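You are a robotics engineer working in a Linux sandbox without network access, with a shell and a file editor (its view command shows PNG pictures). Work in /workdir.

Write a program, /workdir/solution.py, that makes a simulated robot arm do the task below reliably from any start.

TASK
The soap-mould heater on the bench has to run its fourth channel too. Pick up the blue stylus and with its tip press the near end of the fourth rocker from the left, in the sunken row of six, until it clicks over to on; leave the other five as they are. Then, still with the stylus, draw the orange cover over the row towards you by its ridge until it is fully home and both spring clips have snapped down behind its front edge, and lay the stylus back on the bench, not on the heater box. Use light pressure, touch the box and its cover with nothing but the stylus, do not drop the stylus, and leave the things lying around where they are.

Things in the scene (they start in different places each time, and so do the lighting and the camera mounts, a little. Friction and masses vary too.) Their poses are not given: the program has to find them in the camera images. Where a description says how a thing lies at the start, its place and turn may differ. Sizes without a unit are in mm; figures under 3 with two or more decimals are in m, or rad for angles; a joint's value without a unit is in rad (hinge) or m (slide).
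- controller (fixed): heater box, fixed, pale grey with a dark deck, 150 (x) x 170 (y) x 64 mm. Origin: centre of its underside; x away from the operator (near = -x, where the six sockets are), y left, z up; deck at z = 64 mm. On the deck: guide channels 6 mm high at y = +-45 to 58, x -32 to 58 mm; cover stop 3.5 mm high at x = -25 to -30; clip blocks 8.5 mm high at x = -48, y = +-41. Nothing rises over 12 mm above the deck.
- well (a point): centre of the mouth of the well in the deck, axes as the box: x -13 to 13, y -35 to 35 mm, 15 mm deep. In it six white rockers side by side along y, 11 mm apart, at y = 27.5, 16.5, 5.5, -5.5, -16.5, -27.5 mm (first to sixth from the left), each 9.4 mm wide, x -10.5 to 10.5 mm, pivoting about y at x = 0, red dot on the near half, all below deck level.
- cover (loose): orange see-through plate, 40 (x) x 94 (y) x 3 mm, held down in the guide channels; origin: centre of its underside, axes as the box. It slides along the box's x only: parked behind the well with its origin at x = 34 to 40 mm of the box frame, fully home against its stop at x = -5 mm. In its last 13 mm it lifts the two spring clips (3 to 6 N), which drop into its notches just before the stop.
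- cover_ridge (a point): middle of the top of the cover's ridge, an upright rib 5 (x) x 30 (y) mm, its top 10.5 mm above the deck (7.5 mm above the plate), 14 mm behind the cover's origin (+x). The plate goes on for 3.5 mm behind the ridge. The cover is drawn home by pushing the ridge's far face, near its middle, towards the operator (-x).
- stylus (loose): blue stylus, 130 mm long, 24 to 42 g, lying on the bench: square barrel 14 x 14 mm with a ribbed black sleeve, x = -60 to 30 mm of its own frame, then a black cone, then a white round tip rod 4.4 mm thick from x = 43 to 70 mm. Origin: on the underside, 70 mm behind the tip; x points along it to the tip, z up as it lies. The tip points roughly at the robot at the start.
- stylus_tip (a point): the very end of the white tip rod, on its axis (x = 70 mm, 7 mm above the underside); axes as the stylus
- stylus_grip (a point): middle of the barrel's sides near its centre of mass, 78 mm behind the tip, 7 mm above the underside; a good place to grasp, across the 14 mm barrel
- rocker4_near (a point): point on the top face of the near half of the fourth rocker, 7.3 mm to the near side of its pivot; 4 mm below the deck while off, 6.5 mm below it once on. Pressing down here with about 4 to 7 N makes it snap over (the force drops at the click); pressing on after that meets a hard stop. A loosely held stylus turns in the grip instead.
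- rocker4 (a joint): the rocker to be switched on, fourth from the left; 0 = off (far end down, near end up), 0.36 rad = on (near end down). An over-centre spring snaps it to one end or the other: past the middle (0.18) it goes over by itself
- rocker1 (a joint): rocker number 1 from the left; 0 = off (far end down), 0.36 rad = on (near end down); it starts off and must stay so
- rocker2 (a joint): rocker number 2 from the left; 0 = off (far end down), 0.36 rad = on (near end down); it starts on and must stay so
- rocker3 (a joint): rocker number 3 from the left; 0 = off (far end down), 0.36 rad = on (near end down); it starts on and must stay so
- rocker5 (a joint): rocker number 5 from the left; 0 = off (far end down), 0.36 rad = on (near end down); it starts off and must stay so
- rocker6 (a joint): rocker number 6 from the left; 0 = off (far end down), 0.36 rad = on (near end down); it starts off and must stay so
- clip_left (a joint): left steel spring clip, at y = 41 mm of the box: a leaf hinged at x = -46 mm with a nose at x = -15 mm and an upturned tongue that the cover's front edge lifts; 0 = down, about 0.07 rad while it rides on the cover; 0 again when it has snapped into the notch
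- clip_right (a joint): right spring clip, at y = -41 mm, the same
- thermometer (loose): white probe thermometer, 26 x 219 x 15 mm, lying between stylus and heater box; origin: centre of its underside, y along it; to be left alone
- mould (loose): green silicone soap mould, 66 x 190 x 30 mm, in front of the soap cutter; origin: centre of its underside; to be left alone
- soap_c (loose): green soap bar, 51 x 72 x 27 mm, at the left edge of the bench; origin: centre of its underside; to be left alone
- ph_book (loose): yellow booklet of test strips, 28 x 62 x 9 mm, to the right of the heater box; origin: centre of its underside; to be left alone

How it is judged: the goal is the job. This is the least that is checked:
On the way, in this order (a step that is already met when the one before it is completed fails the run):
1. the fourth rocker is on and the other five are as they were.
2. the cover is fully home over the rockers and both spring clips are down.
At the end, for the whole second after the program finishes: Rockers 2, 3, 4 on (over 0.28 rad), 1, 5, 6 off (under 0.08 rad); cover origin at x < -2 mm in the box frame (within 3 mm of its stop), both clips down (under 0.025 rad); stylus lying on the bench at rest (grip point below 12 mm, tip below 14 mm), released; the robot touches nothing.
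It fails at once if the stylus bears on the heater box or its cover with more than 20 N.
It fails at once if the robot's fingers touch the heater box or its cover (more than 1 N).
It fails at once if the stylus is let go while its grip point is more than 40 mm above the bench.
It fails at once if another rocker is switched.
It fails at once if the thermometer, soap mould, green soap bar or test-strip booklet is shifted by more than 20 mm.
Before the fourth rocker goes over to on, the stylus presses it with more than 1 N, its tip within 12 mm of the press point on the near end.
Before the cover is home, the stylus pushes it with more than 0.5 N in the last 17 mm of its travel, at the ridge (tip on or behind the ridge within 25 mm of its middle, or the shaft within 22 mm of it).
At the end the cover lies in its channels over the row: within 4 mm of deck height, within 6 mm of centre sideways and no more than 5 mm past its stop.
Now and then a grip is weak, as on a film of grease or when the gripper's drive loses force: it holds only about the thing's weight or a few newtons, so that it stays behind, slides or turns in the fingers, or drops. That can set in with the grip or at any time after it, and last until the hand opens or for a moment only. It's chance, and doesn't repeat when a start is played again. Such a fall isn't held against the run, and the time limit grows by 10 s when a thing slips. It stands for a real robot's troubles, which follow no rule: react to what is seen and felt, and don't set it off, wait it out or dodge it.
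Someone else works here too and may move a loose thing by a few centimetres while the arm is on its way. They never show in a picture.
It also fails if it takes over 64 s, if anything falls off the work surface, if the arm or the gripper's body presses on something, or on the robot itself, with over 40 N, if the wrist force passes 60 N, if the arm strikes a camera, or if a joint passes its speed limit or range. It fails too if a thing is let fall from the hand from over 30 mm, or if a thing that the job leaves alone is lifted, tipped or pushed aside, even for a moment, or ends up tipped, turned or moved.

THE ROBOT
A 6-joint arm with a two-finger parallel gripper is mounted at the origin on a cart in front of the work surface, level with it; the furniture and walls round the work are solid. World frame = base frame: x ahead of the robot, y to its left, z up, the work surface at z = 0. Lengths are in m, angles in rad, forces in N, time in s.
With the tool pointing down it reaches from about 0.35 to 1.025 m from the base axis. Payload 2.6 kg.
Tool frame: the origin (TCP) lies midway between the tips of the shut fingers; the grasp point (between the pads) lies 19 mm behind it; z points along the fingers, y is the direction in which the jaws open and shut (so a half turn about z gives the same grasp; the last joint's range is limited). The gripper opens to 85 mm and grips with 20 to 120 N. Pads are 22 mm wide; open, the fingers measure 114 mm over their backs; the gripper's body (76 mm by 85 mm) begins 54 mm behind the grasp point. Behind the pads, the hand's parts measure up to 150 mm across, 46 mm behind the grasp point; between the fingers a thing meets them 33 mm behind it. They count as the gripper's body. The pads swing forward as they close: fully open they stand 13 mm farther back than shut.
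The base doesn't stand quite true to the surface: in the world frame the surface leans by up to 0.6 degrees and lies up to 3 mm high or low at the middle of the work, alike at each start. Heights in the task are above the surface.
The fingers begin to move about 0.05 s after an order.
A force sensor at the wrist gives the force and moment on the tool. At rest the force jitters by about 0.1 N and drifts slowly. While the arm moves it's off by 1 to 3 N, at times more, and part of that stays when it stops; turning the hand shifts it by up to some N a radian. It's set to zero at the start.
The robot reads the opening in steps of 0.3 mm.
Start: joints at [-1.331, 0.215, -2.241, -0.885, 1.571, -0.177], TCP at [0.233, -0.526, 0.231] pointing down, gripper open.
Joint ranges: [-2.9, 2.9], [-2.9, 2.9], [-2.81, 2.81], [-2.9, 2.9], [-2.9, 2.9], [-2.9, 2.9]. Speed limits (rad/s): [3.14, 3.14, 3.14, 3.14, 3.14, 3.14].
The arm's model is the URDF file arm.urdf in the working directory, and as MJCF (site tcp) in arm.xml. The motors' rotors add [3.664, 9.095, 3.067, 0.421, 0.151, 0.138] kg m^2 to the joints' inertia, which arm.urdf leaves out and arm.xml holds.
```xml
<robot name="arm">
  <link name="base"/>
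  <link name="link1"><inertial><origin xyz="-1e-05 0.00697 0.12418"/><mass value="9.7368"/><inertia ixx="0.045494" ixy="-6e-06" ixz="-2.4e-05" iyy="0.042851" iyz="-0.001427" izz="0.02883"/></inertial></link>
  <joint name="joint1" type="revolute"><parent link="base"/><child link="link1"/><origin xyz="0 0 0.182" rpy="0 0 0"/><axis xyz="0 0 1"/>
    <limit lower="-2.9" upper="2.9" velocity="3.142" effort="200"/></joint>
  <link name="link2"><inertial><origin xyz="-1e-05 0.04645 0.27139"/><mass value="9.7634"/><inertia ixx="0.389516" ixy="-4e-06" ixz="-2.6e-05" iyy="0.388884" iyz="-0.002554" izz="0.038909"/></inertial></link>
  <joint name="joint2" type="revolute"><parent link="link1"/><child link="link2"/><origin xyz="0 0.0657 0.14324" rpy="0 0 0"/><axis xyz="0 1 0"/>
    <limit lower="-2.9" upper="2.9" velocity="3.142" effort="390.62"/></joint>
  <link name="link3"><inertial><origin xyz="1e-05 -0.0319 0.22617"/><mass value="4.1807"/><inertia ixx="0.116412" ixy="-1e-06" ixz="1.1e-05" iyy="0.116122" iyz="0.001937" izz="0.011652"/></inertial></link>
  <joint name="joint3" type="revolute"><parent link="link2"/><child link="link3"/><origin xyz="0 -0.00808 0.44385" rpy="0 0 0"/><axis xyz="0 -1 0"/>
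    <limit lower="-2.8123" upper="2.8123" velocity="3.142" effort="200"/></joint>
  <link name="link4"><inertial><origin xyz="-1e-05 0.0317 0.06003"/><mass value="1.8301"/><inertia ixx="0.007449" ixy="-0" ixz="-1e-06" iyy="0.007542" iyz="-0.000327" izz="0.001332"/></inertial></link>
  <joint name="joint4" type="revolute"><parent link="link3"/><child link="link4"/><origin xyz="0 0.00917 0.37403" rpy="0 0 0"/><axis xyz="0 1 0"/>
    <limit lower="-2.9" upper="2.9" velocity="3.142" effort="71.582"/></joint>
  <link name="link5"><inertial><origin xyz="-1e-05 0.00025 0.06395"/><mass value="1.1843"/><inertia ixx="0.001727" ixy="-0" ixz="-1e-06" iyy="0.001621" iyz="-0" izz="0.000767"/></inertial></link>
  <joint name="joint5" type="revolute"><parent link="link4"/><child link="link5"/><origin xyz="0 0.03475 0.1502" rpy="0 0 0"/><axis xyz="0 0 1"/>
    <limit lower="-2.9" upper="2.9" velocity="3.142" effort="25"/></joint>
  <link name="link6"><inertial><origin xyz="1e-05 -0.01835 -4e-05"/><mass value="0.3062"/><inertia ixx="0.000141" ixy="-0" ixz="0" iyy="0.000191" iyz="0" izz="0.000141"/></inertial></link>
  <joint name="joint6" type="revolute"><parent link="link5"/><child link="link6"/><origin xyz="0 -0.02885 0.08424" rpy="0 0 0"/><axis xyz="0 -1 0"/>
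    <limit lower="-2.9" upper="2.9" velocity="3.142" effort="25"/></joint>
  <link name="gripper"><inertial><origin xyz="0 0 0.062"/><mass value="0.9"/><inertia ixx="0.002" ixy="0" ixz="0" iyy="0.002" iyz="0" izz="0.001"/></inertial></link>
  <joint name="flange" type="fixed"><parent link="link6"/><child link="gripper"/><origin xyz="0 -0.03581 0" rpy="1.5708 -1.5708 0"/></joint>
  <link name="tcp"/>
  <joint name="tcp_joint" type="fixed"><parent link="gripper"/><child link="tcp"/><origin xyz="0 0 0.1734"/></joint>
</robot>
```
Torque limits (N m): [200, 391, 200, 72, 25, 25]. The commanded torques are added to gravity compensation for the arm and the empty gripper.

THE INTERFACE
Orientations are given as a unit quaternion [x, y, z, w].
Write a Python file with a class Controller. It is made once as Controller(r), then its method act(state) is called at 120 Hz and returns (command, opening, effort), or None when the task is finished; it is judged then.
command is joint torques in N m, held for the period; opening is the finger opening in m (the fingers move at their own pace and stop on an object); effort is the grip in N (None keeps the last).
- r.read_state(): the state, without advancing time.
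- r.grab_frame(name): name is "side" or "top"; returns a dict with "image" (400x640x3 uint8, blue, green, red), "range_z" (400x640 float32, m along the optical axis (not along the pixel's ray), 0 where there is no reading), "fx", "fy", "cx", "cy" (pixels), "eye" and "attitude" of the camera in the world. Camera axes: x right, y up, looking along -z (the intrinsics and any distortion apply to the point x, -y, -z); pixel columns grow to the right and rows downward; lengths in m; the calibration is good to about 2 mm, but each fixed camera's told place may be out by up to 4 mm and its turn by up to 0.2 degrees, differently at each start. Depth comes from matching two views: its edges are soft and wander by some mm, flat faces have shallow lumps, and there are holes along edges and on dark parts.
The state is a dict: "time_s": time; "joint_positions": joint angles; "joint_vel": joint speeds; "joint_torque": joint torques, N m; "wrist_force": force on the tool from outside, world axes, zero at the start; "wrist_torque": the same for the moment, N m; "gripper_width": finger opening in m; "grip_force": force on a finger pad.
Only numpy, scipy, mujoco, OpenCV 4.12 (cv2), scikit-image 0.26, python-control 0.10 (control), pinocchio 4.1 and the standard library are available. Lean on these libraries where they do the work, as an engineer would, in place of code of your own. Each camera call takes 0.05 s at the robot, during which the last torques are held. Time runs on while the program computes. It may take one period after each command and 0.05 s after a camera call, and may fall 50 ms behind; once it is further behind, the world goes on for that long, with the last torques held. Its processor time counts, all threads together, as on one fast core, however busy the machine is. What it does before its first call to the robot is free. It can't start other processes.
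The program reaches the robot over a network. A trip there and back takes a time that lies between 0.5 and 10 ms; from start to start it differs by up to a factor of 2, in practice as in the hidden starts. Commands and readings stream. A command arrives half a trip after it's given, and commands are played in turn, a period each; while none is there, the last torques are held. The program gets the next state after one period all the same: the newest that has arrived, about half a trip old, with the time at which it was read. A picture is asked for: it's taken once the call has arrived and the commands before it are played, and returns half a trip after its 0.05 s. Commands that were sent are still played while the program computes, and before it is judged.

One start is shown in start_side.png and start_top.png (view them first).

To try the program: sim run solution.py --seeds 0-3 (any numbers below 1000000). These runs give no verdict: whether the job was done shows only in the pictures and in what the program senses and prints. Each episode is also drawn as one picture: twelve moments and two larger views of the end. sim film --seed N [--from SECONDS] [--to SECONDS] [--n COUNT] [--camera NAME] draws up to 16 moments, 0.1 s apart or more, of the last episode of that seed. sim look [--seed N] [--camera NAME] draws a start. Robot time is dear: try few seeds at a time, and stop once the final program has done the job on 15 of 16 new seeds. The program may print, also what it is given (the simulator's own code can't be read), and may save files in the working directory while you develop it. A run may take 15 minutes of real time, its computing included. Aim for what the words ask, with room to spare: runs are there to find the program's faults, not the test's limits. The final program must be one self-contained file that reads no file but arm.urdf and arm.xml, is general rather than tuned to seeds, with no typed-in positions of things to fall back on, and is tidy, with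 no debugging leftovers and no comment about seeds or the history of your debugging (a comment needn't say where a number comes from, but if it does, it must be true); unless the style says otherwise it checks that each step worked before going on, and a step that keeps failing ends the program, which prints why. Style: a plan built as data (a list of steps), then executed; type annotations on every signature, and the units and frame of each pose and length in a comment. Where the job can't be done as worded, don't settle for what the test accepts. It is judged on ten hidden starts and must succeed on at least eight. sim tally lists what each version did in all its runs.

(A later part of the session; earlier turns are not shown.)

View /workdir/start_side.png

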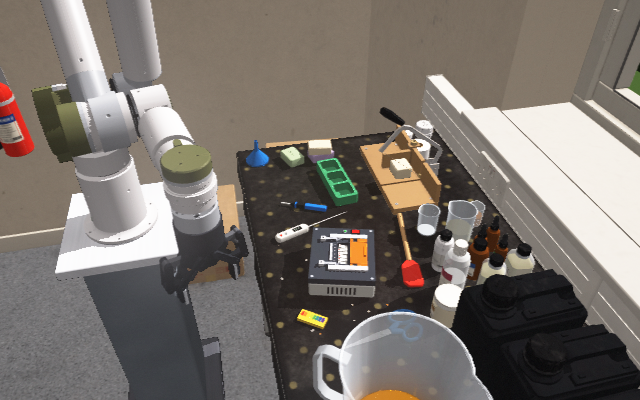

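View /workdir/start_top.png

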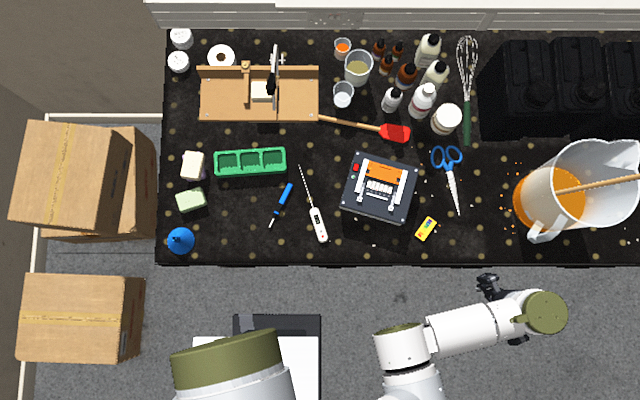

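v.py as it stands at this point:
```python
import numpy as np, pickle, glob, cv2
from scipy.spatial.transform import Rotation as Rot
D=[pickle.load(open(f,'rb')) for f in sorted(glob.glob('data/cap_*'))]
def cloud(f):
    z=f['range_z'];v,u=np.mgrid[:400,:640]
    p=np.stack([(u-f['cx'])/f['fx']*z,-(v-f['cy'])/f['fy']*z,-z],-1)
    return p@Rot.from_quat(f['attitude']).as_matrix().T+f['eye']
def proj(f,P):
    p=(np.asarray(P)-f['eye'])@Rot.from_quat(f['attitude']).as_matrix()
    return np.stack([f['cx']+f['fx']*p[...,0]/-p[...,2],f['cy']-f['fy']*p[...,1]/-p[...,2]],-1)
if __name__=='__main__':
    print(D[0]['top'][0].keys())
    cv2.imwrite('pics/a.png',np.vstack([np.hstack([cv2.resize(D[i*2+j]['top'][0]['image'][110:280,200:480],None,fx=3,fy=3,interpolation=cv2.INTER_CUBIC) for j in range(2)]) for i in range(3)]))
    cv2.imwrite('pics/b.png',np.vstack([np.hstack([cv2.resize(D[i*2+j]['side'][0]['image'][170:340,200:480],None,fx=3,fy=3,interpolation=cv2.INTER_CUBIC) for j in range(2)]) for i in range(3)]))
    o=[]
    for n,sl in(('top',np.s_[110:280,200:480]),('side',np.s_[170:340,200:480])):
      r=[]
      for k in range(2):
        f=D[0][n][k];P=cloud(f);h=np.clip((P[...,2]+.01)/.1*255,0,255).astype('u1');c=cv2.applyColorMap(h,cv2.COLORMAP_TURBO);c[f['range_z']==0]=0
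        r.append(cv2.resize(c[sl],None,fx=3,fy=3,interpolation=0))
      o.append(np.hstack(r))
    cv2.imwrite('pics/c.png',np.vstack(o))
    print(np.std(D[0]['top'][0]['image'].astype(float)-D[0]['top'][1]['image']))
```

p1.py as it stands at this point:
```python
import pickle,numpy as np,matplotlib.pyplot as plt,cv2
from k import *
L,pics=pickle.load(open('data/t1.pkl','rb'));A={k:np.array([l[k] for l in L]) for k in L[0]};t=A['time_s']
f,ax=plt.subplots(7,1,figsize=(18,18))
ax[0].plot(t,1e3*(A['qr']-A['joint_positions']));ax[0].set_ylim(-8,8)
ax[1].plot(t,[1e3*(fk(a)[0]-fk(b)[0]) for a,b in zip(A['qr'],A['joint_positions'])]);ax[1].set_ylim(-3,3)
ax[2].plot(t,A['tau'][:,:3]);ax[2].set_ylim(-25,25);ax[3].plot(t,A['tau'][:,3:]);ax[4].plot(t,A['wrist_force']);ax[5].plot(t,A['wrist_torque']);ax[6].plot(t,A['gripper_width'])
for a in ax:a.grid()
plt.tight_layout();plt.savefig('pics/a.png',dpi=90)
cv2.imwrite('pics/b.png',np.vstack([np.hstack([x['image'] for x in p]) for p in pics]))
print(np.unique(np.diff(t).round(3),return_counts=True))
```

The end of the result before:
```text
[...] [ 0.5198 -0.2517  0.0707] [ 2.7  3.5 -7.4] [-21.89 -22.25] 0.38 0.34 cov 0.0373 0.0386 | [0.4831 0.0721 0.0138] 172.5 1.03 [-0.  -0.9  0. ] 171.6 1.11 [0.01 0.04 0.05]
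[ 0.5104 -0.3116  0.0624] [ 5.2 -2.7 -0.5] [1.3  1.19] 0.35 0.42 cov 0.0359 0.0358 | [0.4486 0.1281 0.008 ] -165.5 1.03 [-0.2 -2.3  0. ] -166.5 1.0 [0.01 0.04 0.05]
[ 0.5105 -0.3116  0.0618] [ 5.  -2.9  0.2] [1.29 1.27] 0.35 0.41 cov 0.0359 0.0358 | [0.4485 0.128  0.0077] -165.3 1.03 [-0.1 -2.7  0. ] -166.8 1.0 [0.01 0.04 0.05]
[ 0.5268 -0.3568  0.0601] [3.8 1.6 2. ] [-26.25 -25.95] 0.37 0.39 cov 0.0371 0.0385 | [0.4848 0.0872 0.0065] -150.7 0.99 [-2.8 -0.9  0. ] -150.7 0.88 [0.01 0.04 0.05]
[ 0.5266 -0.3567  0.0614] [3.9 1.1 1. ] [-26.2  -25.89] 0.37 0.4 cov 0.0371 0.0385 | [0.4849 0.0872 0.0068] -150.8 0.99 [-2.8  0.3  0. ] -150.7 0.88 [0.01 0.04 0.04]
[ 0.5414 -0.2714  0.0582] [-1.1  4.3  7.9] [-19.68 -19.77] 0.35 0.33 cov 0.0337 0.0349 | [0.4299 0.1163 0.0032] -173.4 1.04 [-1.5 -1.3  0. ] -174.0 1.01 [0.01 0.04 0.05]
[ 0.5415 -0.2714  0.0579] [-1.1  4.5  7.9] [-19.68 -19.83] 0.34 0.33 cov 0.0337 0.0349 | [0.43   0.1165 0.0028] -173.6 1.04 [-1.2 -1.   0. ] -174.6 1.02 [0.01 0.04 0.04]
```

```bash
cd /workdir; cat > tail.py <<'E'

import pickle, time, os
_Base = Controller
class _R:
    def __init__(s, r): s.r=r; s.frames=[]; s.t=0
    def grab_frame(s, n):
        f=s.r.grab_frame(n); s.frames.append((s.t,n,f)); return f
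    def read_state(s): return s.r.read_state()
class Controller(_Base):
    def __init__(s, r):
        s.rr=_R(r); super().__init__(s.rr); s.log=[]; s.name='data/log_%d.pkl'%(time.time_ns()//1000%10**9); print(s.name)
    def act(s, st):
        s.rr.t=st['time_s']
        try: out=super().act(st)
        except Exception:
            import traceback; print(traceback.format_exc()); out=None
        s.log.append(dict(st,tool=s.arm.tool.p,target=s.arm.target.p,tip=s.job.tip,f=s.arm.force@s.job.deck.R,goal=s.arm.goal))
        if out is None: pickle.dump((s.log,s.rr.frames),open(s.name,'wb'))
        return out
E
cat > dev.sh <<'E'
cat solution.py tail.py > dev.py; sim run dev.py --seeds $1
E
cat > pl.py <<'E'
import pickle,sys,numpy as np,matplotlib.pyplot as plt
L,F=pickle.load(open(sys.argv[1],'rb'));A={k:np.array([l[k] for l in L]) for k in L[0]};t=A['time_s']
lo,hi=(map(float,sys.argv[2:4]) if len(sys.argv)>2 else (0,99));k=(t>lo)&(t<hi);A={n:v[k] for n,v in A.items()};t=t[k]
f,ax=plt.subplots(5,1,figsize=(18,14),sharex=True)
ax[0].plot(t,1e3*(A['target']-A['tool']));ax[0].set_ylim(-2.5,2.5);ax[1].plot(t,A['f']);ax[2].plot(t,A['tip'][:,:2]*1e3);ax[2].set_ylim(-75,70);ax[3].plot(t,A['tip'][:,2]*1e3);ax[3].set_ylim(-10,20)
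ax[4].plot(t,A['gripper_width']*1e3,t,A['grip_force'])
for a in ax:a.grid()
plt.tight_layout();plt.savefig('pics/a.png',dpi=90)
E
sh dev.sh 0; python pl.py $(ls -t data/log*|head -1)
```

View /workdir/pics/a.png

```text
seed 0: ran (32.47 s, 0.14 s of it while the program computed)
  peaks (forces smoothed over 0.04 s; joint_speed as a share of its limit): {'wrist_N': 12.42, 'joint_speed': 0.57}
  printed:
    data/log_463443159.pkl
    0.00 find the box
    deck [ 0.5166 -0.3821  0.0631] [-0.0045  0.0019  0.0028] [-27.98 -28.36] 0.41957998353450066
    0.06 find the stylus
    stylus [0.514  0.0923 0.0109] -179.92609176397542
    0.23 pick up the stylus
    recheck [-0.0016 -0.0046  0.    ] 179.5706124949288 1.0663909061652557
    bench True -0.0017902939787588466
    width 0.010079999999999999 118.32109440118074
    in hand [-0.0089 -0.0139 -0.0203] 0.28417980507789237 0.43949139358496725
    6.01 stand the stylus over the box
    in hand [ 0.0043 -0.0008  0.0015] 0.03787087474861967 0.44190599584477047
    7.64 feel the deck
    touch the deck [-42.83 -68.11   3.1 ]
    9.72 feel the guide channel
    touch the channel's side [-18.1  -60.89   1.98]
    touch the channel's end [-34.44 -54.16   1.64]
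    touch the channel's side [ -8.08 -59.92   1.73]
    15.77 press the fourth rocker
    touch the rocker [-7.14 -5.33 -4.25]
    press True [-6.99298308 -5.72996156 -7.52451844]
    touch the rocker [-7.47 -5.04 -6.9 ]
    20.18 draw the cover home
    cover 0.039400000000000136
    draw True [9.86413834 0.18996471 5.92387908] 0.0137
    cover -0.003899999999999979
    26.31 lay the stylus down
    in hand [-0.0012 -0.0075 -0.0054] 0.021261740405106862 0.5310784525650147
seed 0 drawn, picture: /workdir/pics/film_8_0.png
1 run
```

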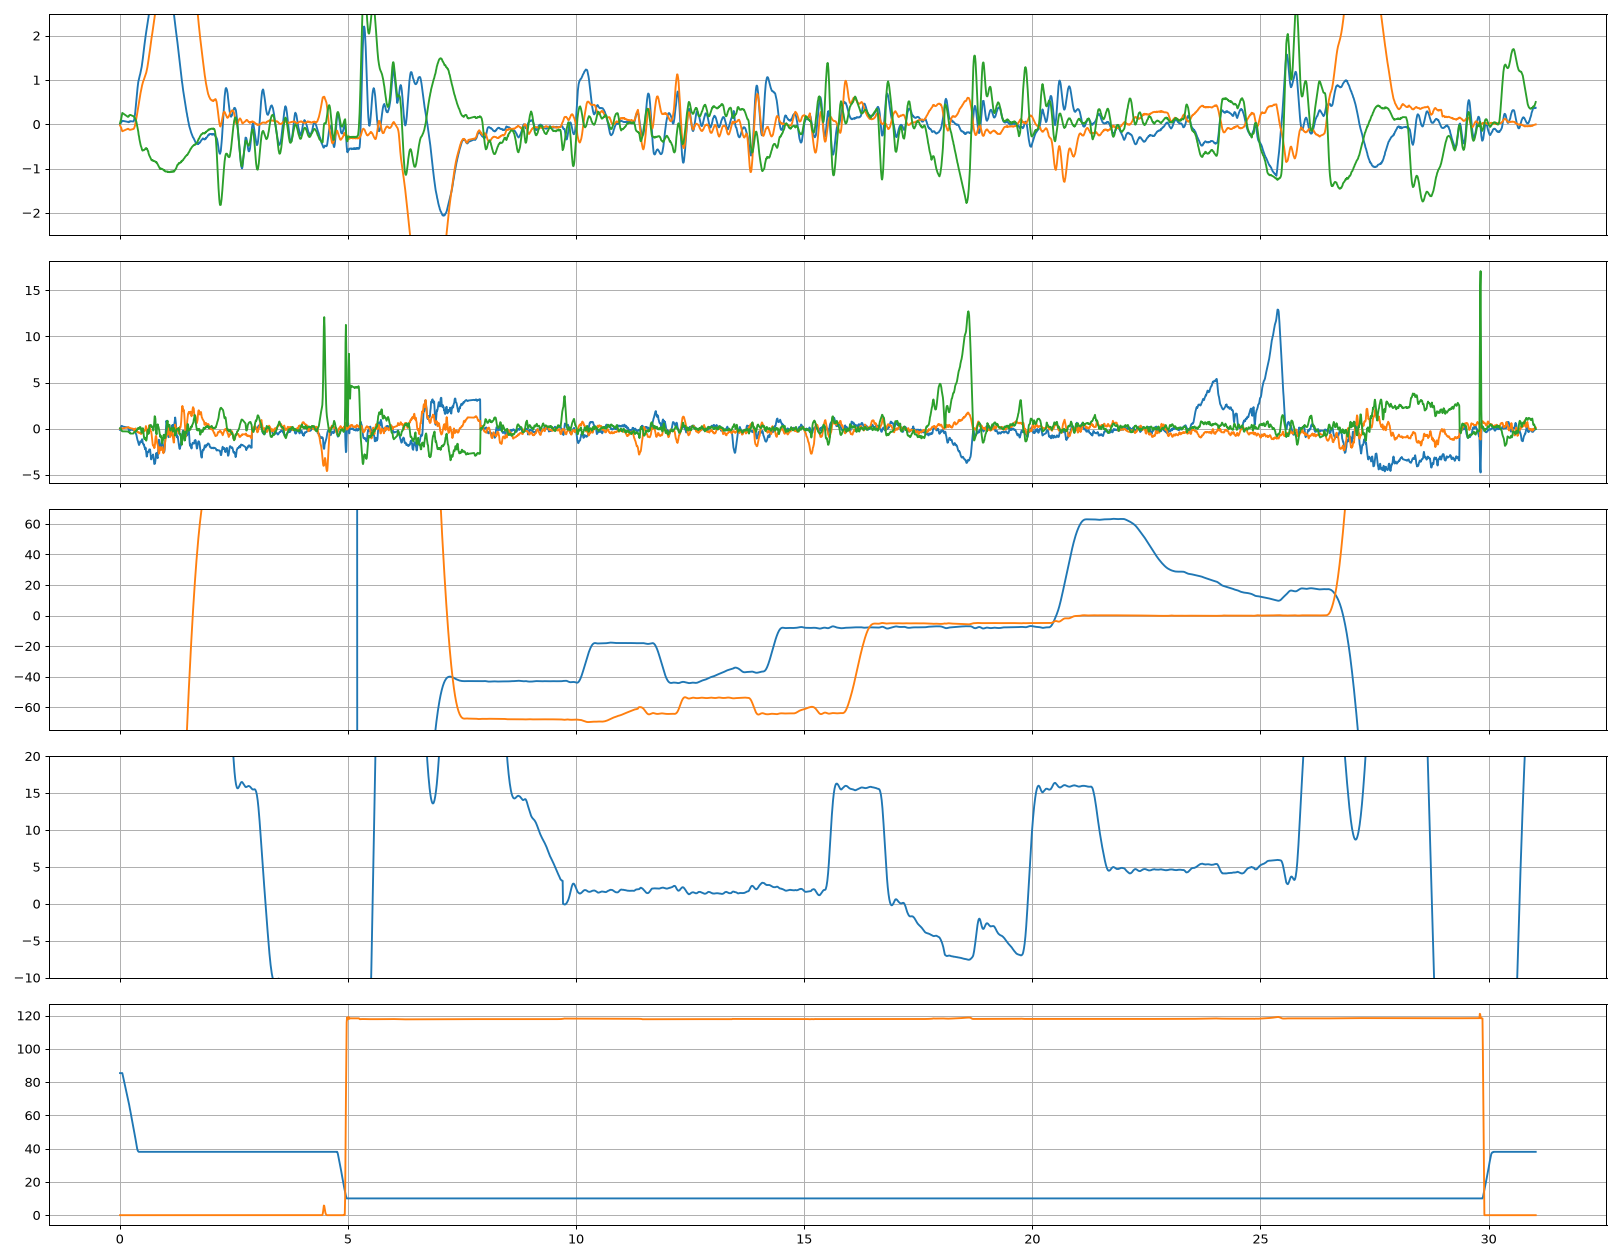

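```bash
cd /workdir; cat > fr.py <<'E'
import pickle,sys,numpy as np,cv2
from v import proj
L,F=pickle.load(open(sys.argv[1],'rb'));t=np.array([l['time_s'] for l in L]);o=[]
lo,hi=(map(float,sys.argv[2:4]) if len(sys.argv)>2 else (1,99))
for tt,n,f in F:
    if not lo<=tt<hi: continue
    u,v=proj(f,L[np.searchsorted(t,tt)]['tool']-[0,0,.02]);im=cv2.getRectSubPix(f['image'],(120,120),(round(u)+.5,round(v)+.5));im=cv2.resize(im,None,fx=4,fy=4,interpolation=cv2.INTER_CUBIC)
    cv2.putText(im,'%.1f %s'%(tt,n),(5,20),0,.7,(0,255,255),2);o.append(im)
while len(o)%4:o.append(o[0]*0)
cv2.imwrite('pics/b.png',np.vstack([np.hstack(o[i:i+4]) for i in range(0,len(o),4)]))
E
python fr.py data/log_463443159.pkl
```

View /workdir/pics/b.png

View /workdir/pics/film_8_0.png

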